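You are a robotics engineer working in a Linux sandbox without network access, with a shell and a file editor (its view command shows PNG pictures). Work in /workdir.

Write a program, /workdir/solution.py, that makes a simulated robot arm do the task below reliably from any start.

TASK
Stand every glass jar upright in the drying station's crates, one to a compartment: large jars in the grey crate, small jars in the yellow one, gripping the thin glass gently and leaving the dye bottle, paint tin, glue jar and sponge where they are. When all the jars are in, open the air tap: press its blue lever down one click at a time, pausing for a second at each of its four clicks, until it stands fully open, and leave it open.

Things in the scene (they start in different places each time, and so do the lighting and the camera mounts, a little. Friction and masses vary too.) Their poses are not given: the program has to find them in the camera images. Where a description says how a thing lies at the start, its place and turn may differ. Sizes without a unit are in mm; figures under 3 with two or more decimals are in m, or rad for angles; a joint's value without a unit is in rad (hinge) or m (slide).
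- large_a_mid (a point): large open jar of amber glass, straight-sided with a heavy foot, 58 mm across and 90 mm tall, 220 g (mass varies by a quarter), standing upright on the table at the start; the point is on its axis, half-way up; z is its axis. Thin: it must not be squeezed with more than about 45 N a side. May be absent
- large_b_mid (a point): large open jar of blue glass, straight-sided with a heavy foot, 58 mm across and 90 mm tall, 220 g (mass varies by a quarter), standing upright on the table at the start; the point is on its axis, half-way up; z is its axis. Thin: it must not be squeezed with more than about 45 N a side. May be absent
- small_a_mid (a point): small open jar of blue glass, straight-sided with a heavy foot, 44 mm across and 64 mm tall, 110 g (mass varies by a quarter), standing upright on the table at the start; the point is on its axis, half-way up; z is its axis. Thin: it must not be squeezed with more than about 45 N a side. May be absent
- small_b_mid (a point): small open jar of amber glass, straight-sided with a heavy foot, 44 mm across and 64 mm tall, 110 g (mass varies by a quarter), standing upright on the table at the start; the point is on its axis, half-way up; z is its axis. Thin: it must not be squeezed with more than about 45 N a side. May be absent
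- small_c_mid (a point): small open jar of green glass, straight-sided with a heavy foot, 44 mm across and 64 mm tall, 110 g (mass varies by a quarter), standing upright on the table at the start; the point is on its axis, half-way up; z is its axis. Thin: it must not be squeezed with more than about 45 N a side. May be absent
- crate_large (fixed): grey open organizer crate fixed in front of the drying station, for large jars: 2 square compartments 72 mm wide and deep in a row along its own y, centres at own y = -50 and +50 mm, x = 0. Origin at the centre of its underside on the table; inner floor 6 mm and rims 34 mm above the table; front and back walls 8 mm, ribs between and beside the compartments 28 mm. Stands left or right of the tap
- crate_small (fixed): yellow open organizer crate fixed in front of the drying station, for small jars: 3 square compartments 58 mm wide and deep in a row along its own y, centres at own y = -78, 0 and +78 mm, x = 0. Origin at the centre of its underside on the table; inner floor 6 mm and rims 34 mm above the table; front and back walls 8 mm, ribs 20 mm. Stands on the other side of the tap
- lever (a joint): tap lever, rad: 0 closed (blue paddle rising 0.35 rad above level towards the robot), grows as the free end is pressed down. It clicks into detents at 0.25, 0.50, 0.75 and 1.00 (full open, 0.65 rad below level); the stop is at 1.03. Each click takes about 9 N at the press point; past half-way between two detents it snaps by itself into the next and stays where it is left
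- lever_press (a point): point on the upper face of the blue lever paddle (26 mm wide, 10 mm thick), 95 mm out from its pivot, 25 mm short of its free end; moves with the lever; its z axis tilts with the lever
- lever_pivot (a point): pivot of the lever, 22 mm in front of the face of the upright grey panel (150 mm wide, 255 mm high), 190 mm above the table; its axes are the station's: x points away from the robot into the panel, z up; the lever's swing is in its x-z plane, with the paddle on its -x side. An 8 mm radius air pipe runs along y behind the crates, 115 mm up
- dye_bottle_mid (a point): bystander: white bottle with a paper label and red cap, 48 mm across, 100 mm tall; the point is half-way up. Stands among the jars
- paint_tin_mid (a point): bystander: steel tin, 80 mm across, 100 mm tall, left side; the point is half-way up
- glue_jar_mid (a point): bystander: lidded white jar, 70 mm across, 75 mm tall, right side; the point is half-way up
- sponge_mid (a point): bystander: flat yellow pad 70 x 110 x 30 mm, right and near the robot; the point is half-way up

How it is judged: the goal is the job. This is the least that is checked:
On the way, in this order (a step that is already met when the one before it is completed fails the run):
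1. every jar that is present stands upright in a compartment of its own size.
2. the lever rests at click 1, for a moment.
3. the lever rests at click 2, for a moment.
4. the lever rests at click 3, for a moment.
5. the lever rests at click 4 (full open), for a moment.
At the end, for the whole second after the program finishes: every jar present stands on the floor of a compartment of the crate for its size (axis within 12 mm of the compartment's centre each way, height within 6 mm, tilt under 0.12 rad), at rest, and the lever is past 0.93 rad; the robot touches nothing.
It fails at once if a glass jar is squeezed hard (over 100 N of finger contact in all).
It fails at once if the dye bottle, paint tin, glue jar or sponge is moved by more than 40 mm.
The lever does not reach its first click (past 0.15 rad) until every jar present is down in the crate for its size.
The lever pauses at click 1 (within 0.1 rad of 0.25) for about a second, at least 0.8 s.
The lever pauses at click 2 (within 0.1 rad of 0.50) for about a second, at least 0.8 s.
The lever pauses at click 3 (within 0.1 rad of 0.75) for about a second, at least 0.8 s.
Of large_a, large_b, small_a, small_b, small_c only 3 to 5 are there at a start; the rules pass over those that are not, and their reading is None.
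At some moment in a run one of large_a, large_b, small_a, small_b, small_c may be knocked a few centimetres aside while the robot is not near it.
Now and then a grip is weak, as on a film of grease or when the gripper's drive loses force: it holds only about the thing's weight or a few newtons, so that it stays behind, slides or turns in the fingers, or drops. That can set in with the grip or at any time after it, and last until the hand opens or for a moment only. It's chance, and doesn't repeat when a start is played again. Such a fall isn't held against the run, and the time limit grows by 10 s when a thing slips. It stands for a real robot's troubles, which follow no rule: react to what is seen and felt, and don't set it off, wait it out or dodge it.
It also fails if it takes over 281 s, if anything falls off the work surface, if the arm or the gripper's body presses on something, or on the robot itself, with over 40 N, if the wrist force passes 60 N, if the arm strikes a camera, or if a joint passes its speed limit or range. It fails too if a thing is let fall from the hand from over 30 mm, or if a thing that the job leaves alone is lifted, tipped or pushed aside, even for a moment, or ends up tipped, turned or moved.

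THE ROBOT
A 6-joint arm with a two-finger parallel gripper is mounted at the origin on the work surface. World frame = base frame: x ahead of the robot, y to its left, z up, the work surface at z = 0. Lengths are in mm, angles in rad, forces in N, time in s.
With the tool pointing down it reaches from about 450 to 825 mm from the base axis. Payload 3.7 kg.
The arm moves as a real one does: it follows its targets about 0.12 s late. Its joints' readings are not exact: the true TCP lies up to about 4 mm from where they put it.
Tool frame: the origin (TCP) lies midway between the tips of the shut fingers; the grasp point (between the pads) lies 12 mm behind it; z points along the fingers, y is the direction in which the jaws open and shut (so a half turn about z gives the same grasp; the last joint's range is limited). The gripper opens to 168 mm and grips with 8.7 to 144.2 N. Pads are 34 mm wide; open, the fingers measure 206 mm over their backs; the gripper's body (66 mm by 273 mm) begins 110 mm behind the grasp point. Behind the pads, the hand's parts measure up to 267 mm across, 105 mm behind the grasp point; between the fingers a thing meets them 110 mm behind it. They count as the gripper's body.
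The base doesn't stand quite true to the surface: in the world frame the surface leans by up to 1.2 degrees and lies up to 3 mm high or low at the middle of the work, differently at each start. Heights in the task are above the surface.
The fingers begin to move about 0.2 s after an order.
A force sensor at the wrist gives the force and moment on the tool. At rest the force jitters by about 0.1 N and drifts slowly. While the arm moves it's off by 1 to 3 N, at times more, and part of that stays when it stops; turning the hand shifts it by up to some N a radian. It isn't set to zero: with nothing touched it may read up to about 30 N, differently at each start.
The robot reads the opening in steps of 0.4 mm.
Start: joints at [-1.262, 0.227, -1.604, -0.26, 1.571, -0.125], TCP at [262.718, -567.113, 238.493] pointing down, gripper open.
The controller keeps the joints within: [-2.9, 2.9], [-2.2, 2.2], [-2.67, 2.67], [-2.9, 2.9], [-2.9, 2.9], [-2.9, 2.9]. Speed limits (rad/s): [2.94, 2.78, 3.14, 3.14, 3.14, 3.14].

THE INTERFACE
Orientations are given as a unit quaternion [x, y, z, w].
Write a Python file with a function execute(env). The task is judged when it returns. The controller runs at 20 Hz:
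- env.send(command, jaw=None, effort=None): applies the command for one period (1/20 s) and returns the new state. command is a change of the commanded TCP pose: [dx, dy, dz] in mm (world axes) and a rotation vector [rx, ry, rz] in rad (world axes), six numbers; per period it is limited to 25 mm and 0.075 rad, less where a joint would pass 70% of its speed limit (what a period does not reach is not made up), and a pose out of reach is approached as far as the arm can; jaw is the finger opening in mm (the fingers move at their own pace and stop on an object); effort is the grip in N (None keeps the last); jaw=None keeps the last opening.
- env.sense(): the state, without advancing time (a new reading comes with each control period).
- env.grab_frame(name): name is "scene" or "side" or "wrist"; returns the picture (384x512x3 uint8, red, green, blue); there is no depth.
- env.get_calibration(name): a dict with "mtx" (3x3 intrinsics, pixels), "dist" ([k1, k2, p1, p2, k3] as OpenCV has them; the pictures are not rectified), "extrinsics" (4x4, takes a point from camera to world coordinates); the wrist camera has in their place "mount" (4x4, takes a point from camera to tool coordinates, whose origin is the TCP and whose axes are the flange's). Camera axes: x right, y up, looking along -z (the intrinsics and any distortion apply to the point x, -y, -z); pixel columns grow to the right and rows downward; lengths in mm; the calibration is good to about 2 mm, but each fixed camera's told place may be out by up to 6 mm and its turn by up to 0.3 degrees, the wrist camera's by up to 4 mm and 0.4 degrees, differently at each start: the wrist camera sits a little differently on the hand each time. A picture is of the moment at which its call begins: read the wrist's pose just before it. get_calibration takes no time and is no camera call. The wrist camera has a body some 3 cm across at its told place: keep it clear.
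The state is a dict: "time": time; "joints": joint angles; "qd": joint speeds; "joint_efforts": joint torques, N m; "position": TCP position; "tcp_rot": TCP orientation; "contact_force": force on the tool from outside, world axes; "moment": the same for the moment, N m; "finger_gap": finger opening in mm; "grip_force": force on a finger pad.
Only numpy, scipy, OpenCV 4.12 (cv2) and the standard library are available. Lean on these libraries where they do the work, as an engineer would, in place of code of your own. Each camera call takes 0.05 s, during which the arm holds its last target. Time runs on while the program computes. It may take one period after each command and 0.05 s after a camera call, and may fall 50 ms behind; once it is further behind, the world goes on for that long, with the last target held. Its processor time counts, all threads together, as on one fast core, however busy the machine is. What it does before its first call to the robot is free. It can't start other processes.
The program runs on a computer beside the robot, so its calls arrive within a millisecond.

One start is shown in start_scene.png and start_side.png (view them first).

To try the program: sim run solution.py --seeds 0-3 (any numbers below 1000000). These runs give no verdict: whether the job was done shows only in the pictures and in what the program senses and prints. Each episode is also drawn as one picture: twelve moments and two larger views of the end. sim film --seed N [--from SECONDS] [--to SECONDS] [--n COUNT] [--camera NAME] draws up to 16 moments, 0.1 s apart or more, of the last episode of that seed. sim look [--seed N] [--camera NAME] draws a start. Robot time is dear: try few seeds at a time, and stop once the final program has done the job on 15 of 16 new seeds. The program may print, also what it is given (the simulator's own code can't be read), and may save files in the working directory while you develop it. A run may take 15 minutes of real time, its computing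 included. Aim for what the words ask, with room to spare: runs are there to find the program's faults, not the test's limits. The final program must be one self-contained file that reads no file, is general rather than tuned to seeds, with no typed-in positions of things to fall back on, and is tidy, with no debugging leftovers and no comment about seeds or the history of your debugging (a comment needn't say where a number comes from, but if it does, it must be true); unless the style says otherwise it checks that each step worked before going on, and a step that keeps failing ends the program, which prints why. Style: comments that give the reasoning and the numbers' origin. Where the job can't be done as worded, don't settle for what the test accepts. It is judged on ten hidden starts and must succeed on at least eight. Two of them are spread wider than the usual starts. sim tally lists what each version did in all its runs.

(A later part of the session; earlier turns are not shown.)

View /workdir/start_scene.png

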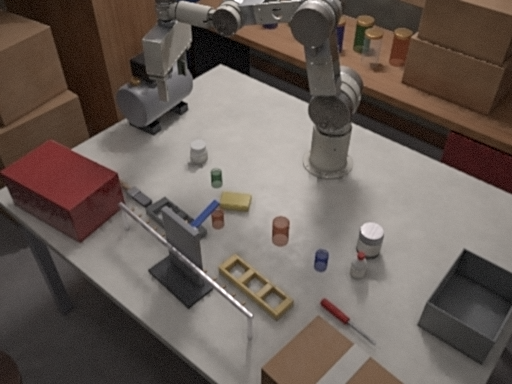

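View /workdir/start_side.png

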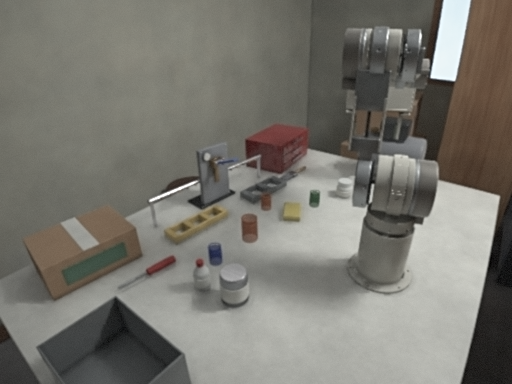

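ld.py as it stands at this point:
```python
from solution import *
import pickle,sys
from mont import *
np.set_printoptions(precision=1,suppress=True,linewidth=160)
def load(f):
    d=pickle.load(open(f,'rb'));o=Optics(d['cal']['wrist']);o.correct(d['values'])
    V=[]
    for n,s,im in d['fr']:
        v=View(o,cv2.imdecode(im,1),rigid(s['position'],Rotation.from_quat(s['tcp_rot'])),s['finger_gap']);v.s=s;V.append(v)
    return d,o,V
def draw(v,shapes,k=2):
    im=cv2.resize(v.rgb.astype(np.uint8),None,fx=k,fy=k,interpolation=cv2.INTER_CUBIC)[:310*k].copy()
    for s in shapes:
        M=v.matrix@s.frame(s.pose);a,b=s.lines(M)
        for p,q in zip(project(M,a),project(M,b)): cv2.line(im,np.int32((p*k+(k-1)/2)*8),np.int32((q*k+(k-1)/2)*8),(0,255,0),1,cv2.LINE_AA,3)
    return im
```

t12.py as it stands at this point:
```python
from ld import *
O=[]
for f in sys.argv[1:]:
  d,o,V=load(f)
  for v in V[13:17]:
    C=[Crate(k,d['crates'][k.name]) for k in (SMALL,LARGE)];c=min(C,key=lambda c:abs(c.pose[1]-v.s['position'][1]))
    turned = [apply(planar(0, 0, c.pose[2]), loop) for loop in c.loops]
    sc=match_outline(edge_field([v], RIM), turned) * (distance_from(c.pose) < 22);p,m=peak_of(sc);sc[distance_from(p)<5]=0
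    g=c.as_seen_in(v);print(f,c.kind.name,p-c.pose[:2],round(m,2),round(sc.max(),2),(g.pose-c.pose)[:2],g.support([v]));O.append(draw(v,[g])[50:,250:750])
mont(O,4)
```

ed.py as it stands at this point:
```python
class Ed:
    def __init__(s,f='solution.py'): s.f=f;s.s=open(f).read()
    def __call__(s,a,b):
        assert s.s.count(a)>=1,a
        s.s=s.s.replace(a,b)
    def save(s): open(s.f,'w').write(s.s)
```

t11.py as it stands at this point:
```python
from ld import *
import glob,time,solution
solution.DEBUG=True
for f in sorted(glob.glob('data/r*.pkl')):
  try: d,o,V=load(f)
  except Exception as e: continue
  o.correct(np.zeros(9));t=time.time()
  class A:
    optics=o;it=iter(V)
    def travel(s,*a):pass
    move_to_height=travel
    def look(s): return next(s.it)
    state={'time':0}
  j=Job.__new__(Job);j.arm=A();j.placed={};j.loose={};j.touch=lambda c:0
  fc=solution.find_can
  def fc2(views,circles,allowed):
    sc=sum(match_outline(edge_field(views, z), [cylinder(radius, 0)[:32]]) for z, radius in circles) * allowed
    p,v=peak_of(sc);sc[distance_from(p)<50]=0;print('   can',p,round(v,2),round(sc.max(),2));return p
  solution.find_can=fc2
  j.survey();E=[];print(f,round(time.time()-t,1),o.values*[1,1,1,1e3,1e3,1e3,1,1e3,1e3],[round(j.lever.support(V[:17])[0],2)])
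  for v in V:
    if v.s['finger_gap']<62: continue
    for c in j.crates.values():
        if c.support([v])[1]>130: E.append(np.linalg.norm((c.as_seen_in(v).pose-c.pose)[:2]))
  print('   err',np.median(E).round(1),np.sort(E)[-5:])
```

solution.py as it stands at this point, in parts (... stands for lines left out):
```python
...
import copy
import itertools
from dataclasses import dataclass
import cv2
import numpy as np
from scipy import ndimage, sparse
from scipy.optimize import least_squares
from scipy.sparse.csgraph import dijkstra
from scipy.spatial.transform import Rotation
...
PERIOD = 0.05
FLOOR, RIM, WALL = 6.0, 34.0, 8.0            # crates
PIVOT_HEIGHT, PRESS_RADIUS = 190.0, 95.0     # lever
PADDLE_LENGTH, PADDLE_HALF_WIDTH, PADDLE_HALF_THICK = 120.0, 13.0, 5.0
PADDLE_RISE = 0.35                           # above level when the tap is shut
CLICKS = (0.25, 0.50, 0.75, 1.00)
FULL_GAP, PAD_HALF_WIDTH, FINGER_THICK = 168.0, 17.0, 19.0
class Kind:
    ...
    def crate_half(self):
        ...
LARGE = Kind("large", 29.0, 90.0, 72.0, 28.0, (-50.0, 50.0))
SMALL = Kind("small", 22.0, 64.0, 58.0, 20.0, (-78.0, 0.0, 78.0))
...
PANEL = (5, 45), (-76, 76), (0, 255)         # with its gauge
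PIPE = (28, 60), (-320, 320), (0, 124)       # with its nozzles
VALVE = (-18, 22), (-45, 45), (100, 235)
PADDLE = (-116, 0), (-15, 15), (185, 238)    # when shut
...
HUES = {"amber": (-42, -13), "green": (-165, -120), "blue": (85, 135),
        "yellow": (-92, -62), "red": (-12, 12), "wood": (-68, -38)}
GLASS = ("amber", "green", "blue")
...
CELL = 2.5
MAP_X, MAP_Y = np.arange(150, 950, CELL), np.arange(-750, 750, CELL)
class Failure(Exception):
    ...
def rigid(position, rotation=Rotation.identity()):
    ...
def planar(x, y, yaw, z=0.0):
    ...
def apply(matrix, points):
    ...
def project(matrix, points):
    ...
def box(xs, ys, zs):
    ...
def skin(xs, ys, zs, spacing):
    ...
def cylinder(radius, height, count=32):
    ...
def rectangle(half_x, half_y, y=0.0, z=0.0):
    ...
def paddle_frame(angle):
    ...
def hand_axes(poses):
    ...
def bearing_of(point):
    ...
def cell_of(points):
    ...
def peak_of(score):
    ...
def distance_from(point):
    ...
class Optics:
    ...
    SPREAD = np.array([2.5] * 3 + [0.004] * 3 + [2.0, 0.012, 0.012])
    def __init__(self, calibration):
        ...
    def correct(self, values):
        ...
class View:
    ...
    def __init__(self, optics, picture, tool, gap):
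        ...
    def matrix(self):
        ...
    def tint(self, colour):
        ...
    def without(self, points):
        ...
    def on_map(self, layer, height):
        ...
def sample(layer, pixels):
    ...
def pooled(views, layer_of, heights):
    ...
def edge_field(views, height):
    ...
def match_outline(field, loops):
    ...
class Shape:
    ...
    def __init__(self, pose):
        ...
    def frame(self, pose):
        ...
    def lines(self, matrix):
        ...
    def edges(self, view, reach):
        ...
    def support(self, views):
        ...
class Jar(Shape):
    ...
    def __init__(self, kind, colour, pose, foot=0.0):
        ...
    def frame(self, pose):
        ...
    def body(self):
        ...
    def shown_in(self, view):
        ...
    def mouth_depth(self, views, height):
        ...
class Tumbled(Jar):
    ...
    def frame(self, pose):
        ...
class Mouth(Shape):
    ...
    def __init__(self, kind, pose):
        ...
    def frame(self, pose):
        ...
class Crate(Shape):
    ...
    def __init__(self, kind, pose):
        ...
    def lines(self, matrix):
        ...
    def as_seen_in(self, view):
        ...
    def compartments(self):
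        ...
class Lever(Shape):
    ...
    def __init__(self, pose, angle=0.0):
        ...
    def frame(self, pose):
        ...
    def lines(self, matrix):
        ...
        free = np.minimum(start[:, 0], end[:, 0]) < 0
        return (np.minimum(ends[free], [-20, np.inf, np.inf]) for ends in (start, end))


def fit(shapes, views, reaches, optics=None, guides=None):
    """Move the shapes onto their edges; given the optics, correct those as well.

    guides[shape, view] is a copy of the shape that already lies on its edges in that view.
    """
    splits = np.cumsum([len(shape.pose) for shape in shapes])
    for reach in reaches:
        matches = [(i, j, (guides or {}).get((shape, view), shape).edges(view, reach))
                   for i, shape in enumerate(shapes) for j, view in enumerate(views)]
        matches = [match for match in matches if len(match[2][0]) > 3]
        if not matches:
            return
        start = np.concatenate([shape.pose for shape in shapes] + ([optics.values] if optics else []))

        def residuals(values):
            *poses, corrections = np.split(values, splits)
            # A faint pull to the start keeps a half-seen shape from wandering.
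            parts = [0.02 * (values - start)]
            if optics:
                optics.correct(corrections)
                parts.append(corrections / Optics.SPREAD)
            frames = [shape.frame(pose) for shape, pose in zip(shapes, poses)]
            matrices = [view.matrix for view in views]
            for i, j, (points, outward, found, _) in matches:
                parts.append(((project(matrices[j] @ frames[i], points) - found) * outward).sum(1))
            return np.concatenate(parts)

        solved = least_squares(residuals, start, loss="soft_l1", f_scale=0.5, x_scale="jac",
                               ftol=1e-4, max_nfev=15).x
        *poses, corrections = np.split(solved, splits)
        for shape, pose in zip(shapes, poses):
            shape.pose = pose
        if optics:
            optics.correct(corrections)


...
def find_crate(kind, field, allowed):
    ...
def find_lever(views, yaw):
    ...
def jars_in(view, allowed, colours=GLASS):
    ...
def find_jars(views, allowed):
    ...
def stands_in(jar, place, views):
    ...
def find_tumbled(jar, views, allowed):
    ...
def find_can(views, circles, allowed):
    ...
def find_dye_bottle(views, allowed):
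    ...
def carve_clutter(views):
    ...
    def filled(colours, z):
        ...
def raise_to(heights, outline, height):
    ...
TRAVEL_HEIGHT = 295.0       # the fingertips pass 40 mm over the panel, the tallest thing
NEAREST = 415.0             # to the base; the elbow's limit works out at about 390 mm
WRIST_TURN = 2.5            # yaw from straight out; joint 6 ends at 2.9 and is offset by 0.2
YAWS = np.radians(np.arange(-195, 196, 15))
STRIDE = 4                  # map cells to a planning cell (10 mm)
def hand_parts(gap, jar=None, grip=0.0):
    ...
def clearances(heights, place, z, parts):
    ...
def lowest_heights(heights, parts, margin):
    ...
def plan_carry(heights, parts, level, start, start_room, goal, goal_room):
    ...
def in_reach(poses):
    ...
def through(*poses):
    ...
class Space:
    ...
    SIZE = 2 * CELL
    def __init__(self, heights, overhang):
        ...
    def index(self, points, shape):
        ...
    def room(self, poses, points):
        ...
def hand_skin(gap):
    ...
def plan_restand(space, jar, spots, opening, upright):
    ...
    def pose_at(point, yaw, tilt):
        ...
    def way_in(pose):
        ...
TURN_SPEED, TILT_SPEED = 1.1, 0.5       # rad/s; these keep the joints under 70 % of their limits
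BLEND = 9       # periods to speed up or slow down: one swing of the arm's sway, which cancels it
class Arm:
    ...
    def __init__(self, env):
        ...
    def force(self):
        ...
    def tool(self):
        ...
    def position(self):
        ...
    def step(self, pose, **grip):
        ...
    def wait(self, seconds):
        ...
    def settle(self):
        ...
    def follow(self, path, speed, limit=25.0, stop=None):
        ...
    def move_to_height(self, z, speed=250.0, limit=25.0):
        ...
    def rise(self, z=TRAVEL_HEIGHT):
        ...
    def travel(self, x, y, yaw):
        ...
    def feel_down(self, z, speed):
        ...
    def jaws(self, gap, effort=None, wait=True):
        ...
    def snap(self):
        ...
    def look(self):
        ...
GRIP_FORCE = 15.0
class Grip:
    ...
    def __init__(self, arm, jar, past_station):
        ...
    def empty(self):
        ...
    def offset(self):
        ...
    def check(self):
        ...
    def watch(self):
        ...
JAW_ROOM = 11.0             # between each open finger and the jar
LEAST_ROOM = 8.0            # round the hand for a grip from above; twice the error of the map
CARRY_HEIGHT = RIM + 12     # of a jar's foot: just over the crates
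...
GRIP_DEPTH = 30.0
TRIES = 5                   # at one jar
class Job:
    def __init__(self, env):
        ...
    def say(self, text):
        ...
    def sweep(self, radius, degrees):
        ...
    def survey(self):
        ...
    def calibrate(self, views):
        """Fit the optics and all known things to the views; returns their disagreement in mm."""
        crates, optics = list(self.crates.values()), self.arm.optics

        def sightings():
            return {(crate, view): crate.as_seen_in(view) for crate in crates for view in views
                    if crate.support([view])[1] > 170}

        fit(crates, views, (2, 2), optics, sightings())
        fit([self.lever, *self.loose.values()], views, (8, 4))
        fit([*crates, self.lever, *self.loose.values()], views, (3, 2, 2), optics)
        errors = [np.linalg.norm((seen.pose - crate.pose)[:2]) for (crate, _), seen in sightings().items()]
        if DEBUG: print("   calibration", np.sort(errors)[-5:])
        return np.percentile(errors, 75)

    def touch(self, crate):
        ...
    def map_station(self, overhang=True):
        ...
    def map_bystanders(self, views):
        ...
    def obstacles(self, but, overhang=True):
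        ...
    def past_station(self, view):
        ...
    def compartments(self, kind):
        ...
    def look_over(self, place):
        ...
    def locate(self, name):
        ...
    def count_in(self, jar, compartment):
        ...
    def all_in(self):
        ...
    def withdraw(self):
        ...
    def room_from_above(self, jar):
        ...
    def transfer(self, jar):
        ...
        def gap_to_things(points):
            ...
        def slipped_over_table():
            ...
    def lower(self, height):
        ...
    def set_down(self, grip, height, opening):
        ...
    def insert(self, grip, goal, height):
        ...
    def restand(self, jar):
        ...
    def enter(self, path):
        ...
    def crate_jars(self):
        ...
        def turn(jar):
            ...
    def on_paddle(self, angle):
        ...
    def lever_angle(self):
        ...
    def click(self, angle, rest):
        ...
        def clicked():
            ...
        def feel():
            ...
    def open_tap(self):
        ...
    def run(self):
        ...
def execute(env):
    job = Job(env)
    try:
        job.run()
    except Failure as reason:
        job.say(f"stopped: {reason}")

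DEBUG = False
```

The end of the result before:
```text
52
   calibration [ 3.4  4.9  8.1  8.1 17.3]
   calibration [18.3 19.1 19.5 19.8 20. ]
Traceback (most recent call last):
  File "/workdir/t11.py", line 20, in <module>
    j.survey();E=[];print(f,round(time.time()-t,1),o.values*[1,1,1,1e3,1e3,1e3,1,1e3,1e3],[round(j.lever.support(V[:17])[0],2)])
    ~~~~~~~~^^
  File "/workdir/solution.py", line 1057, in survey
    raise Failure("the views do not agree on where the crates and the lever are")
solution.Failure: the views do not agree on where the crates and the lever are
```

```bash
cd /workdir; cat > t12.py <<'E'
from ld import *
O=[]
for f in sys.argv[1:]:
  d,o,V=load(f)
  for v in V[:17]:
    for c in [Crate(k,d['crates'][k.name]) for k in (SMALL,LARGE)]:
      n=c.support([v])[1]
      if n>170:
        g=c.as_seen_in(v);print(f,c.kind.name,n,(g.pose-c.pose)[:2],round(g.support([v])[0],2))
        if np.linalg.norm(g.pose-c.pose)>7:O.append(draw(v,[g],1))
mont(O,4)
E
python3 t12.py data/r1.pkl data/r7333.pkl
```

View /workdir/m.png

```text
data/r1.pkl large 202 [-0.1 -0.2] 0.99
data/r1.pkl small 213 [ 0.1 -0.1] 1.0
data/r1.pkl small 192 [-15.7  18. ] 0.6
data/r1.pkl small 232 [ 0.1 -0.1] 0.95
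data/r1.pkl small 232 [-0.2 -0.1] 1.0
data/r1.pkl small 232 [-0.2  0. ] 1.0
data/r1.pkl large 202 [-0.6 -0.1] 0.97
data/r1.pkl large 202 [-0.6 -0.1] 0.94
data/r1.pkl large 202 [0.6 0.5] 0.96
data/r1.pkl large 202 [-1.5 -0.4] 0.99
data/r1.pkl large 202 [-0.7 -0.1] 1.0
data/r1.pkl small 232 [-0.9  0.9] 1.0
data/r1.pkl small 232 [-0.   0.7] 1.0
data/r7333.pkl small 171 [-0.1  0.1] 0.99
data/r7333.pkl small 228 [-0.3  0.3] 1.0
data/r7333.pkl large 202 [-0.5 -0. ] 0.91
data/r7333.pkl large 202 [ 0.  -0.8] 1.0
data/r7333.pkl large 202 [0.6 6.4] 0.71
data/r7333.pkl small 232 [-0.2 -0.1] 0.99
data/r7333.pkl large 202 [-0.1 -0.1] 0.92
data/r7333.pkl small 232 [-0.3  0.5] 1.0
data/r7333.pkl small 232 [0.1 0.3] 0.99
data/r7333.pkl small 232 [-5.6 -0.9] 1.0
data/r7333.pkl small 232 [-4.6 -0.4] 0.99
data/r7333.pkl large 202 [-3.6  2.9] 1.0
data/r7333.pkl large 202 [-3.2  2.1] 1.0
```

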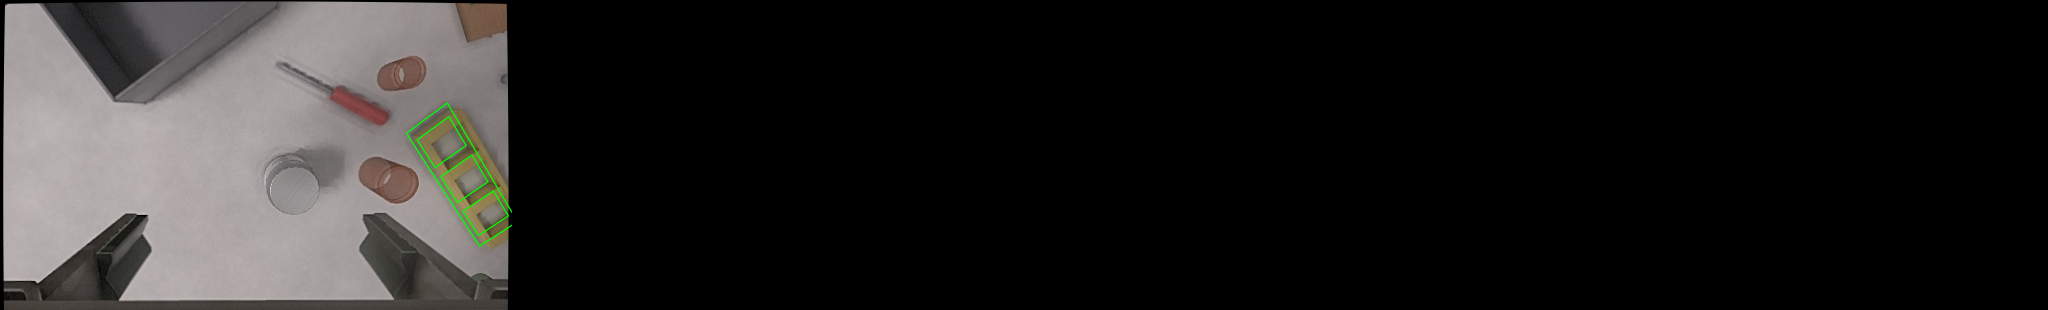

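```bash
cd /workdir; python3 - <<'E'
from ed import *
r=Ed()
r('''    guides[shape, view] is a copy of the shape that already lies on its edges in that view.
''','''    Given guides, only the pairs (shape, view) in it count, and their edges are
    taken from its copy of the shape, which already lies on them.
''')
r('''    for reach in reaches:
        matches = [(i, j, (guides or {}).get((shape, view), shape).edges(view, reach))
                   for i, shape in enumerate(shapes) for j, view in enumerate(views)]''','''    guides = guides or {(shape, view): shape for shape in shapes for view in views}
    for reach in reaches:
        matches = [(shapes.index(shape), views.index(view), guide.edges(view, reach))
                   for (shape, view), guide in guides.items()]''')
r('''                parts.append(corrections / Optics.SPREAD)
''','''                # Thousands of edge points share their errors; repeating the expected
                # sizes gives these a fair weight that the robust loss does not cap.
                parts.append(np.tile(0.2 * corrections / Optics.SPREAD, 300))
''')
r('''            return {(crate, view): crate.as_seen_in(view) for crate in crates for view in views
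                    if crate.support([view])[1] > 170}
''','''            seen = {(crate, view): crate.as_seen_in(view) for crate in crates for view in views
                    if crate.support([view])[1] > 170}
            return {(crate, view): guide for (crate, view), guide in seen.items() if guide.support([view])[0] > 0.85}
''')
r("np.percentile(errors, 75)","np.percentile(errors or [np.inf], 80)")
r.save()
E
OMP_NUM_THREADS=1 python3 t11.py
```

```text
   calibration [0.6 3.4 3.6 3.8 4.1]
   calibration [0.5 0.5 0.6 0.6 0.7]
   can [317.5 385. ] 1.01 0.47
   can [ 322.5 -415. ] 0.8 0.53
   0.0 s  found: large blue jar, small blue jar, small green jar, small amber jar, large amber jar
data/r1.pkl 4.5 [ 2.8 -0.8 -1.6  4.5  0.9  8.6 -0.7 -2.  21. ] [np.float64(0.72)]
   err 0.4 [16.4 18.1 21.  21.1 23.8]
   calibration [0.1 0.2 0.2 0.2 0.2]
   calibration [0.3 0.4 0.5 0.5 0.5]
   can [302.5 392.5] 0.93 0.49
   can [ 302.5 -430. ] 0.81 0.5
   0.0 s  found: large amber jar, small green jar, large blue jar, small blue jar
data/r1545.pkl 4.2 [-1.6 -0.4  0.2 -0.4 -3.1  4.9  0.2  5.1 14.4] [np.float64(0.72)]
   err 0.4 [19.8 20.2 20.4 20.6 23.6]
   calibration [0.4 0.7 7.6 7.9 7.9]
   calibration [0.5 0.5 0.6 0.6 0.7]
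   can [295. 390.] 0.88 0.46
   can [ 287.5 -370. ] 0.88 0.41
   0.0 s  found: large blue jar, small blue jar, small amber jar, large amber jar, small green jar
data/r7333.pkl 4.3 [ 3.3  0.8  0.2  7.8  2.4  5.7 -0.1 15.7  2.7] [np.float64(0.75)]
   err 0.6 [19.2 19.5 20.1 21.  21.8]
   calibration [0.2 0.2 0.2 0.8]
   calibration [0.3 0.3 0.4 0.5 0.8]
   can [295.  357.5] 1.01 0.44
   can [ 297.5 -435. ] 1.0 0.49
   0.0 s  found: small amber jar, large blue jar, small green jar, small blue jar, large amber jar
data/r7915.pkl 4.6 [ 2.1 -0.7  1.5  0.2 -1.7  8.3  1.1 10.3  2.4] [np.float64(0.77)]
   err 8.3 [24.5 24.9 25.3 25.6 26.2]
   calibration [4.  7.1 7.4 7.7 8.5]
   calibration [0.5 0.5 0.5 0.5 1. ]
   can [287.5 357.5] 1.01 0.37
   can [ 310. -380.] 0.93 0.4
   0.0 s  found: large amber jar, small green jar, small blue jar, small amber jar, large blue jar
data/r8275.pkl 4.2 [-1.  -1.8  1.1  2.   2.3  6.1  1.  -7.2 -5.6] [np.float64(0.81)]
   err 0.5 [19.9 20.6 21.2 21.5 22.1]
   calibration [0.2 0.2 0.7 0.8 0.8]
   calibration [0.7 0.7 0.7 0.8 0.9]
   can [317.5 407.5] 1.07 0.47
   can [ 320. -430.] 0.85 0.5
   0.0 s  found: small amber jar, large blue jar, small green jar, small blue jar
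data/r9071.pkl 4.1 [-0.3 -2.9 -1.1  1.6 -2.3  3.1 -0.2 14.   0.1] [np.float64(0.75)]
   err 0.5 [15.4 15.7 18.2 19.5 24. ]
```

```bash
cd /workdir; python3 - <<'E'
from ed import *
r=Ed()
s=r.s;a=s.index("        fit(crates, views, (2, 2), optics, sightings())");b=s.index("    def touch(self")
r(s[a:b],'''        guides = sightings()
        for _ in range(3):
            fit(crates, views, (2, 2), optics, guides)
            fit([self.lever, *self.loose.values()], views, (8, 4))
            fit([*crates, self.lever, *self.loose.values()], views, (3, 2, 2), optics)
            guides = sightings()
            errors = [np.linalg.norm((guide.pose - crate.pose)[:2]) for (crate, _), guide in guides.items()]
            error = np.percentile(errors or [np.inf], 85)
            if DEBUG: print("   calibration", len(errors), np.sort(errors)[-4:])
            if error < 1.5:
                break
        return error

''')
r.save()
r=Ed('t11.py');r("if c.support([v])[1]>130: E.append(np.linalg.norm((c.as_seen_in(v).pose-c.pose)[:2]))","if c.support([v])[1]>170: g=Crate(c.kind,c.pose);fit([g],[v],(5,3,2));E.append(np.linalg.norm((g.pose-c.pose)[:2]))");r("print('   can',p,round(v,2),round(sc.max(),2));","");r.save()
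E
OMP_NUM_THREADS=1 python3 t11.py
```

```text
   calibration 8 [3.4 3.6 3.8 4.1]
   calibration 8 [0.4 0.4 0.5 0.7]
   calibration 12 [0.5 0.6 0.6 0.7]
   0.0 s  found: large blue jar, small blue jar, small green jar, small amber jar, large amber jar
data/r1.pkl 5.2 [ 2.8 -0.9 -1.6  4.5  0.9  8.6 -0.7 -1.9 21. ] [np.float64(0.74)]
   err 0.4 [0.7 0.7 0.8 0.8 0.8]
   calibration 6 [0.2 0.2 0.2 0.2]
   calibration 10 [0.4 0.5 0.5 0.5]
   0.0 s  found: large amber jar, small green jar, large blue jar, small blue jar
data/r1545.pkl 4.1 [-1.6 -0.4  0.2 -0.4 -3.1  4.9  0.2  5.1 14.4] [np.float64(0.72)]
   err 0.4 [0.7 0.7 0.9 1.1 1.1]
   calibration 8 [0.7 7.6 7.9 7.9]
   calibration 9 [0.3 0.4 0.4 0.7]
   calibration 12 [0.5 0.6 0.6 0.6]
   0.0 s  found: large blue jar, small blue jar, small amber jar, large amber jar, small green jar
data/r7333.pkl 4.9 [ 3.3  0.8  0.2  7.8  2.4  5.7 -0.1 15.7  2.7] [np.float64(0.75)]
   err 0.5 [0.8 0.8 0.8 0.8 0.9]
   calibration 4 [0.2 0.2 0.2 0.8]
   calibration 6 [0.3 0.4 0.5 0.8]
   0.0 s  found: small amber jar, large blue jar, small green jar, small blue jar, large amber jar
data/r7915.pkl 5.0 [ 2.1 -0.7  1.5  0.2 -1.7  8.3  1.1 10.3  2.4] [np.float64(0.77)]
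   err 0.5 [0.9 0.9 1.  1.  1.2]
   calibration 9 [7.1 7.4 7.7 8.5]
   calibration 9 [0.3 0.4 0.4 0.4]
   calibration 13 [0.5 0.5 0.5 1. ]
   0.0 s  found: large amber jar, small green jar, small blue jar, small amber jar, large blue jar
data/r8275.pkl 4.4 [-1.  -1.8  1.1  2.   2.3  6.1  1.  -7.1 -5.6] [np.float64(0.81)]
   err 0.4 [0.8 0.9 1.  1.1 1.5]
   calibration 9 [0.2 0.7 0.8 0.8]
   calibration 11 [0.7 0.7 0.8 0.9]
   0.0 s  found: small amber jar, large blue jar, small green jar, small blue jar
data/r9071.pkl 4.1 [-0.3 -2.9 -1.1  1.6 -2.3  3.1 -0.2 14.   0.1] [np.float64(0.75)]
   err 0.3 [0.8 0.9 1.  1.  1.1]
```

```bash
cd /workdir; sed -i 's/guide.support(\[view\])\[0\] > 0.85/guide.support([view])[0] > 0.8/' solution.py; python3 - <<'E'
d=open('dev.py').read()
d=d.replace("    try: job.run()","    try: job.survey();stage(job);job.crate_jars()")
d+='''
def stage(job):
    arm=job.arm;best=None
    for jar in job.loose.values():
        D=S.ndimage.distance_transform_edt(job.obstacles(jar)==0,S.CELL)
        for a in np.arange(-1.5,1.6,.5):
          for sg in (1,-1):
            u=sg*np.array([np.cos(a),np.sin(a)]);pts=jar.pose+np.outer(np.arange(-60,130,10),u)
            c=D[tuple(S.cell_of(pts).T[::-1])].min()
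            if np.hypot(*pts.T).min()>420 and abs(jar.pose[1])>120 and (best is None or c>best[0]): best=(c,jar,a,u)
    c,jar,a,u=best;jar=job.locate(jar.name);print('tip',jar.name,jar.pose,u,c)
    p=jar.pose-u*55;arm.travel(*p,a);arm.jaws(0.);arm.move_to_height(jar.kind.height-8,150.)
    arm.follow([[*(jar.pose+u*30),*arm.pose[2:]]],120.);arm.wait(1);job.withdraw()
    other=min((j for j in job.loose.values() if j is not jar),key=lambda j:-job.room_from_above(j).max())
    other=job.locate(other.name);ins=job.insert
    def bad(grip,goal,height):
        arm.follow([[*(goal+[0,OFF*np.sign(-goal[1])]),*arm.pose[2:]]],60.);job.lower(S.RIM+height)
    job.insert=bad;print(job.transfer(other));job.insert=ins
    for n in list(job.loose):
        if n not in (jar.name,other.name): job.placed[n]=job.loose.pop(n)
    job.all_in=lambda:True
OFF=13
'''
open('dev2.py','w').write(d)
E
sim run dev2.py --seeds 3,5
```

```text
seed 3: ran (96.17 s, 5.17 s of it while the program computed)
  peaks (forces smoothed over 0.04 s; joint_speed as a share of its limit): {'wrist_N': 19.84, 'joint_speed': 0.39}
  printed:
       calibration 6 [0.79 0.82 1.33 1.94]
       calibration 8 [0.34 0.36 0.54 0.65]
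      40.8 s  found: small green jar, large amber jar, large blue jar, small blue jar
      45.2 s  the small green jar is 71 mm from where it was
    tip small green jar [ 426.89 -250.63] [-0.07  1.  ] 62.54998001598402
       plan small blue jar [422.44 286.18] [0.26 0.26] 34.468997955322266 46.0
       lowered 1.7180456321945314
       mouth [ 4.86 -4.06  0.73] [0.88 0.38]
      72.2 s  the small blue jar stands in its crate
    None
      74.7 s  the small green jar is 70 mm from where it was
       plan small green jar [ 420.75 -181.34] [0.52 1.31] 34.461246490478516 46.0
       offset 0.004480402289061658
       lowered -5.0
       mouth [-0.29  0.33  1.58] [1.   0.25]
      94.5 s  the small green jar stands in its crate
    /workdir/data/r6830.pkl [ -0.04  -0.48   1.21   3.06   1.91   7.     0.84   5.38 -11.19] -2.8884032767930314
seed 5: ran (95.19 s, 4.94 s of it while the program computed)
  peaks (forces smoothed over 0.04 s; joint_speed as a share of its limit): {'wrist_N': 20.01, 'joint_speed': 0.4}
  printed:
       calibration 8 [0.18 0.23 0.23 0.41]
       calibration 12 [0.54 0.58 0.58 9.3 ]
      40.7 s  found: large blue jar, small amber jar, small green jar
    tip large blue jar [429.64 444.94] [-0.07  1.  ] 109.82941318244399
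       plan small amber jar [ 390.43 -163.7 ] [1.57 1.57] 70.91473388671875 46.0
       lowered 1.4294528030982292
       mouth [-3.45  2.71  8.33] [0.89 0.46]
      73.1 s  the small amber jar stands in its crate
    None
      75.9 s  the large blue jar is 74 mm from where it was
       plan large blue jar [422.83 518.35] [2.62 2.62] 81.9534912109375 46.0
       offset 0.292761973712345
       lowered 1.7495769340726781
       mouth [ 0.96 -1.32 -4.62] [1.   0.38]
      93.6 s  the large blue jar stands in its crate
    /workdir/data/r8286.pkl [-0.55  2.25 -1.07  0.64 -0.61  3.46 -1.09 17.41  4.3 ] -2.879188886949386
seed 3 drawn, picture: /workdir/pics/film_20_3.png
seed 5 drawn, picture: /workdir/pics/film_20_5.png
2 run
```

```bash
cd /workdir; python3 - <<'E'
from ld import *
O=[]
for f,t0,t1 in(('data/r6830.pkl',70,95),('data/r8286.pkl',71,95)):
    d,o,V=load(f)
    W=[v for v in V if t0<v.s['time']<t1 and v.s['finger_gap']>62]
    for v in W[:3]+W[-1:]: O.append(draw(v,[],2)[:,200:800])
mont(O,4)
E
```

View /workdir/m.png

View /workdir/pics/film_20_5.png

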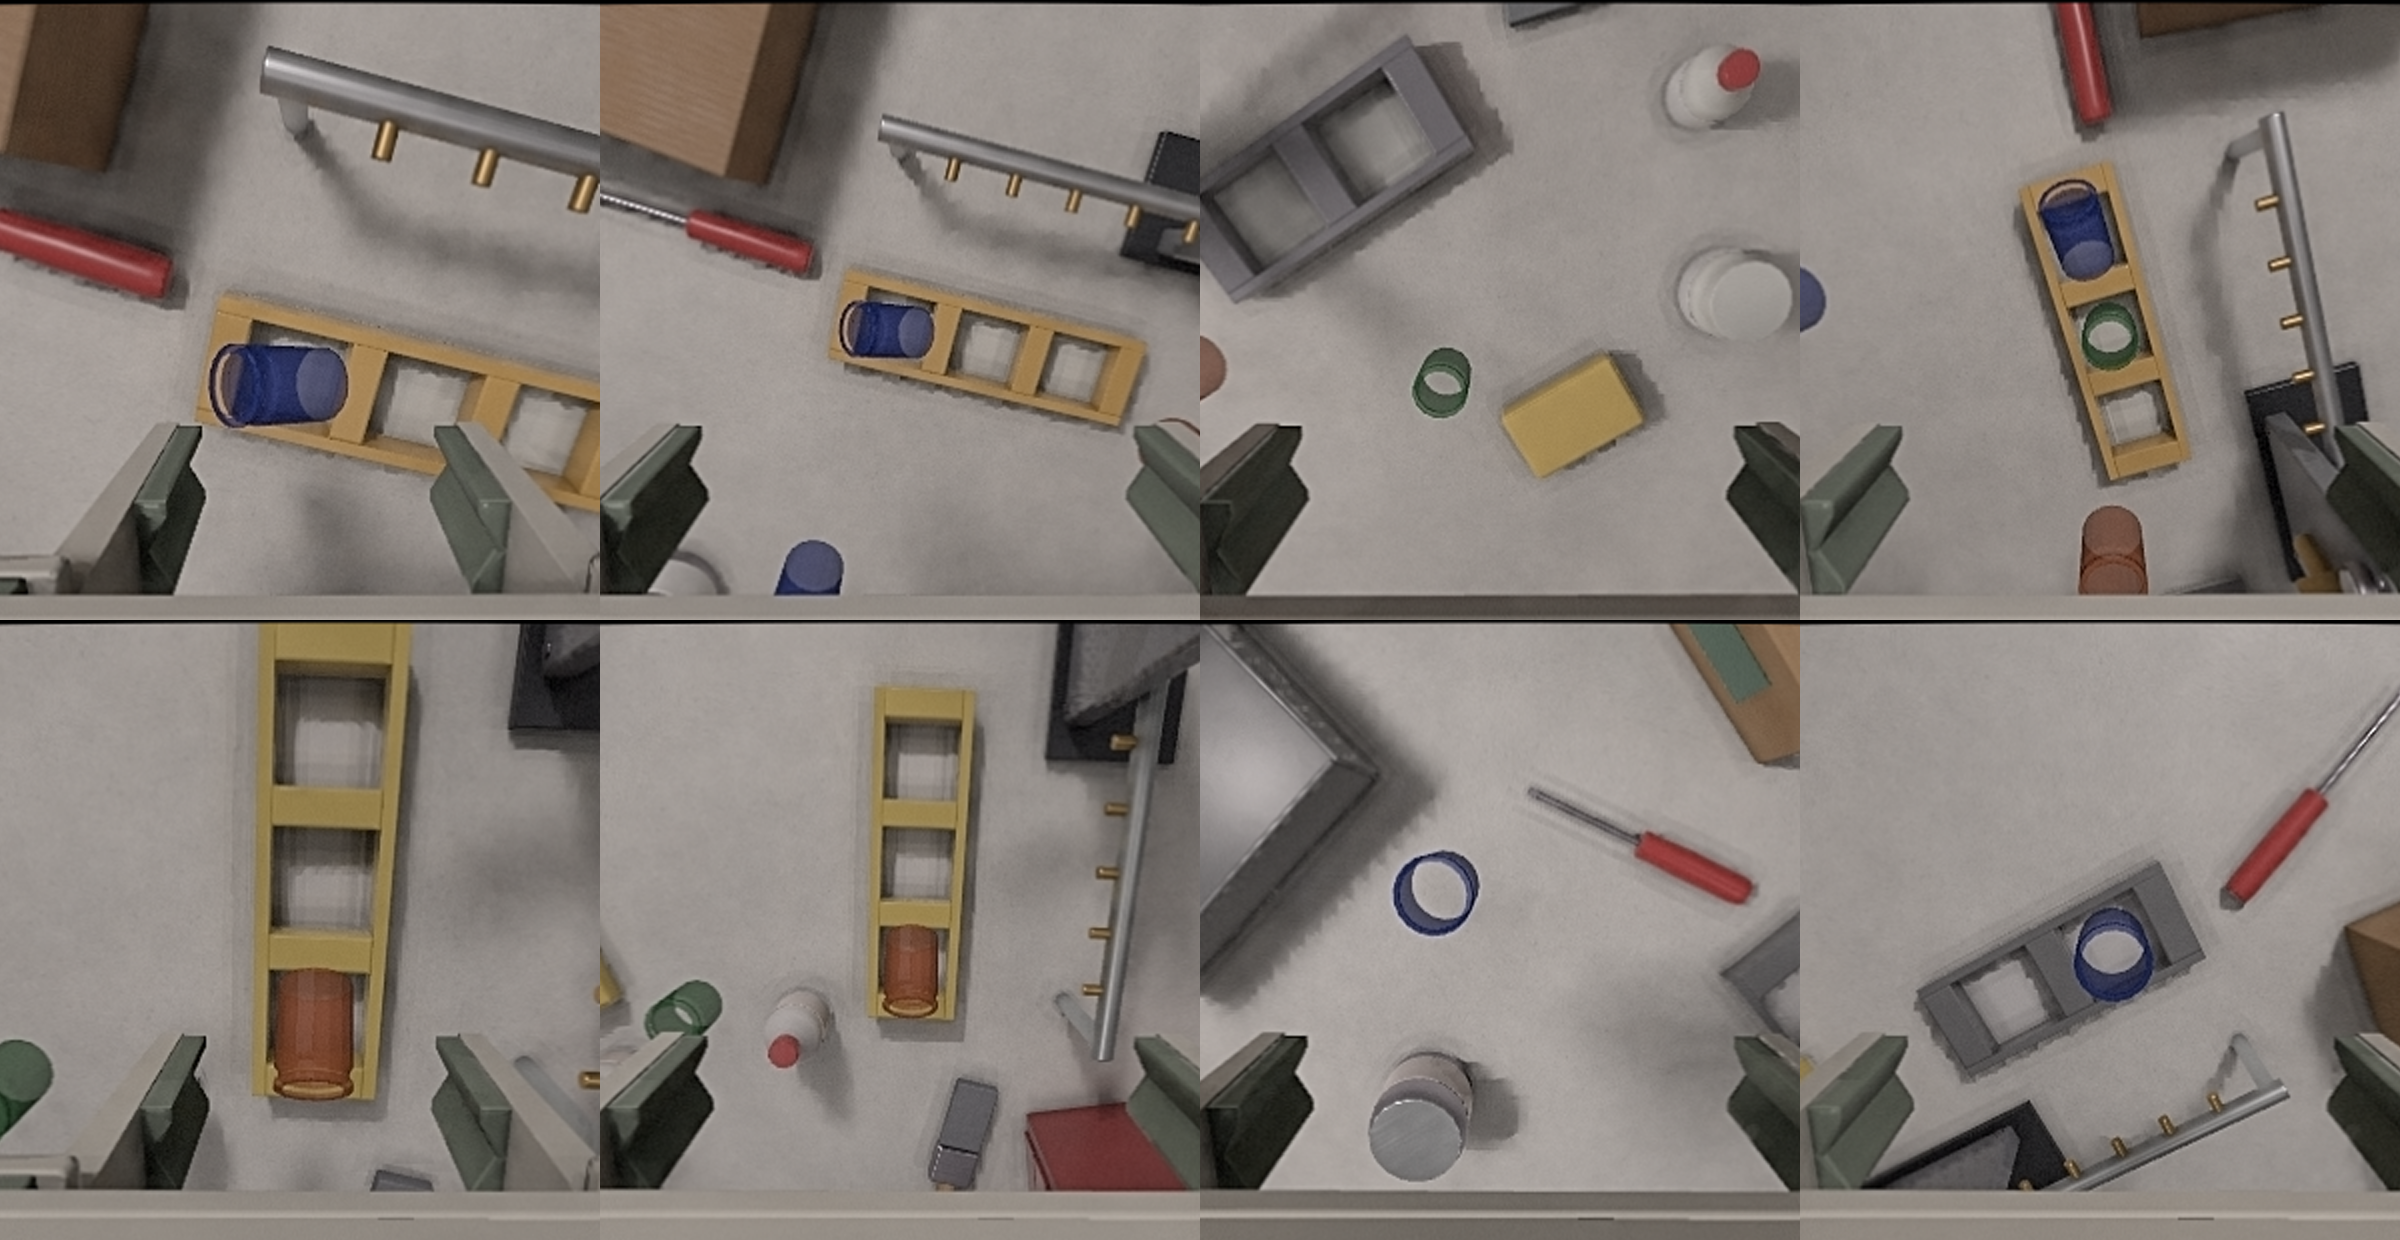

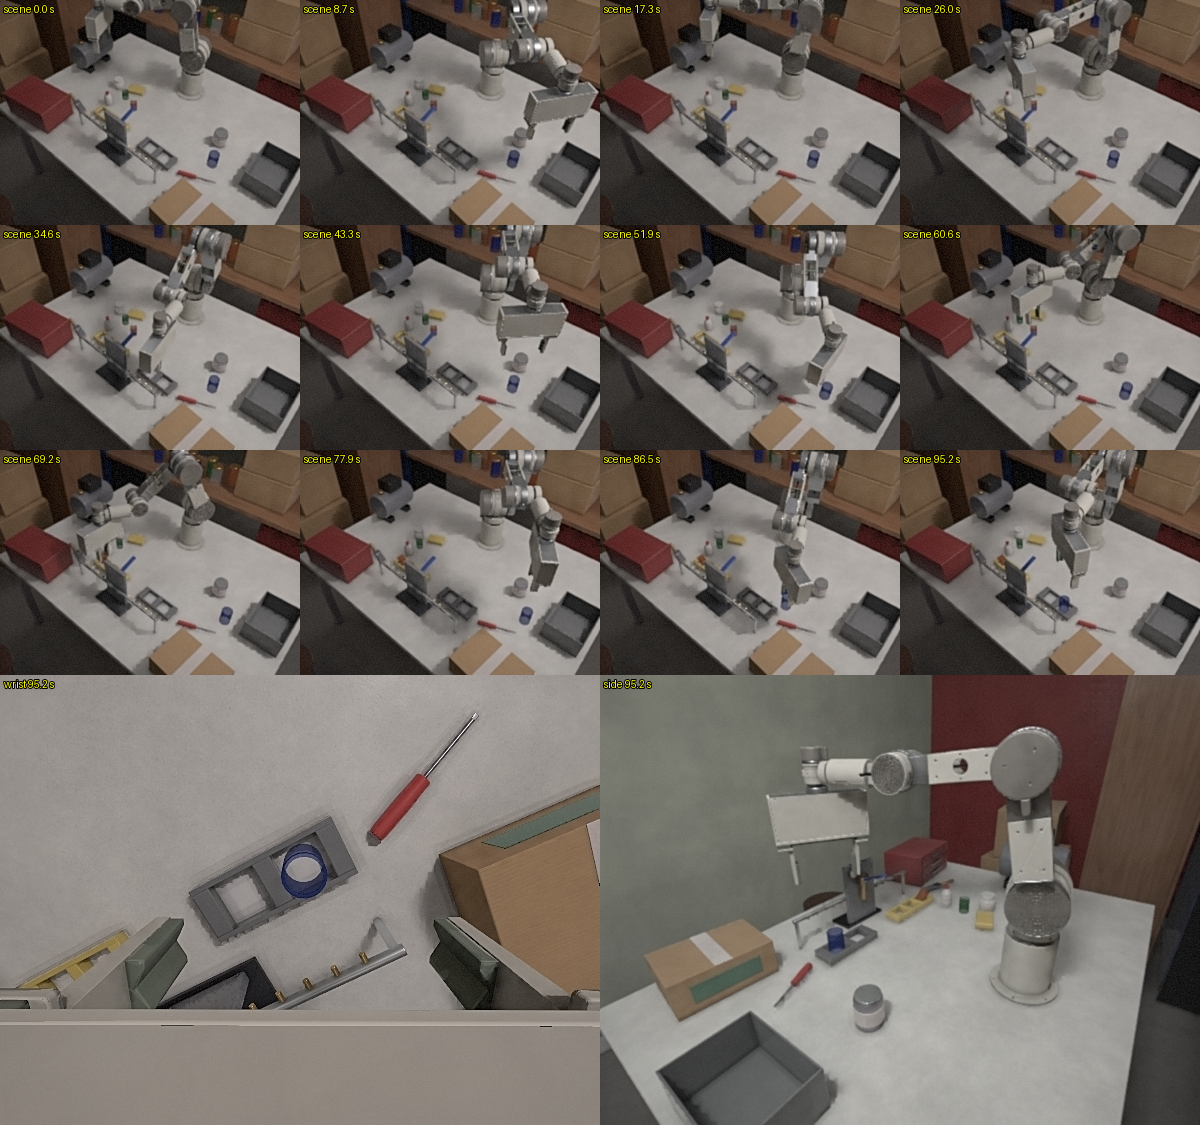

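```bash
cd /workdir; cat > t13.py <<'E'
from ld import *
import glob
def feats(jar,place,views):
    expected = np.array([*place, FLOOR + jar.kind.height])
    mouths = [Mouth(jar.kind, expected + [dx, dy, 0]) for dx in (-4, 0, 4) for dy in (-4, 0, 4)]
    mouth = max(mouths, key=lambda mouth: mouth.support(views)[0]);fit([mouth], views, (2, 1.5))
    J=Jar(jar.kind,jar.colour,mouth.pose[:2],FLOOR);out=[];rid=[]
    for v in views:
        def sil(m):
            a=np.zeros((384,512),np.uint8);cv2.fillConvexPoly(a,cv2.convexHull(np.int32(np.rint(project(v.matrix,cylinder(jar.kind.radius+m,jar.kind.height)+[*J.pose,FLOOR])))),1);return a>0
        i,o=sil(3),sil(25);t=v.tint(jar.colour)*v.clear
        out.append((t[o&~i].sum(),t[i].sum(),i.sum()))
    out=np.sum(out,0)
    return mouth.pose-expected,mouth.support(views)[0],out[0]/out[2],out[1]/out[2]
for f in sorted(glob.glob('data/r*.pkl')):
    try:d,o,V=load(f)
    except: continue
    print(f);j=Job.__new__(Job);j.lever=Lever(d['lever']);C={k:Crate(k,d['crates'][k.name]) for k in(SMALL,LARGE)}
    for a,b,c in zip(V[17:],V[18:],V[19:]):
        if a.s['finger_gap']<62 and a.s['finger_gap']>40 and 120<b.s['position'][2]<160:
            k=SMALL if a.s['finger_gap']<50 else LARGE
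            p=min(C[k].compartments(),key=lambda p:np.linalg.norm(p-b.s['position'][:2]))
            if np.linalg.norm(p-b.s['position'][:2])>30: continue
            col=max(GLASS,key=lambda g:a.tint(g)[200:280,235:285].sum())
            e,s,ou,i=feats(Jar(k,col,p),p,[j.past_station(b),j.past_station(c)])
            print('  ',k.name,col,e,f'sup {s:.2f} out {ou:.3f} in {i:.2f}')
E
OMP_NUM_THREADS=1 python3 t13.py
```

```text
data/r1.pkl
   small amber [-1.6 -1.6 -6.4] sup 0.95 out 0.000 in 0.38
   large blue [ 0.3 -0.2  0.7] sup 1.00 out 0.000 in 0.70
   small blue [-0.   0.2  1.6] sup 1.00 out 0.000 in 0.43
   large amber [-0.2 -1.2 -2. ] sup 1.00 out 0.000 in 0.68
   small green [-3.3 -0.8 -2.2] sup 0.94 out 0.000 in 0.39
data/r1545.pkl
   large amber [-0.6 -0.3 -2.9] sup 0.98 out 0.017 in 0.64
   small green [-0.2 -1.4 -3.2] sup 1.00 out 0.000 in 0.42
   small blue [-0.2 -1.7 -4.5] sup 1.00 out 0.000 in 0.46
   large blue [-0.4 -1.1 -2.9] sup 1.00 out 0.000 in 0.69
data/r6830.pkl
   small blue [ 4.9 -4.1  0.7] sup 0.88 out 0.127 in 0.67
   small green [-0.3  0.3  1.6] sup 1.00 out 0.000 in 0.46
data/r7333.pkl
   small amber [-0.1 -1.2 -0.9] sup 0.98 out 0.000 in 0.56
   large amber [ 0.3  0.3 -0.1] sup 1.00 out 0.000 in 0.68
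   small blue [0.8 0.2 0.1] sup 0.98 out 0.000 in 0.31
   small green [-0.6  0.4 -0.7] sup 1.00 out 0.000 in 0.36
   large blue [-0.1 -0.4  0. ] sup 0.98 out 0.000 in 0.70
data/r7915.pkl
   small blue [ 0.4 -0.2 -1. ] sup 1.00 out 0.000 in 0.38
   small green [ 0.3 -0.6 -1.5] sup 0.98 out 0.000 in 0.37
   large amber [ 0.6 -1.  -0.4] sup 1.00 out 0.000 in 0.57
   small amber [ 0.9 -0.9 -2. ] sup 0.94 out 0.025 in 0.65
   large blue [ 1.2 -0.1 -0.3] sup 1.00 out 0.039 in 0.77
data/r8275.pkl
   small amber [ 0.3 -0.5 -0.3] sup 0.95 out 0.024 in 0.54
   large blue [-0.8 -0.4 -3.7] sup 1.00 out 0.000 in 0.66
   small blue [0.2 0.4 2.2] sup 1.00 out 0.000 in 0.32
   small green [-0.2 -3.5  2.5] sup 0.97 out 0.000 in 0.31
   large amber [ 0.  -0.3 -2.3] sup 1.00 out 0.000 in 0.69
data/r8286.pkl
   small amber [-3.4  2.7  8.3] sup 0.89 out 0.032 in 0.80
   large blue [ 1.  -1.3 -4.6] sup 1.00 out 0.000 in 0.69
data/r9071.pkl
   small green [-3.6 -0.6 -2.8] sup 0.95 out 0.003 in 0.48
   large blue [-0.8 -0.6 -2.8] sup 1.00 out 0.000 in 0.69
   small amber [-1.1  1.4 -4.8] sup 1.00 out 0.000 in 0.59
   small blue [-0.3 -2.1 -5.3] sup 1.00 out 0.000 in 0.50
```

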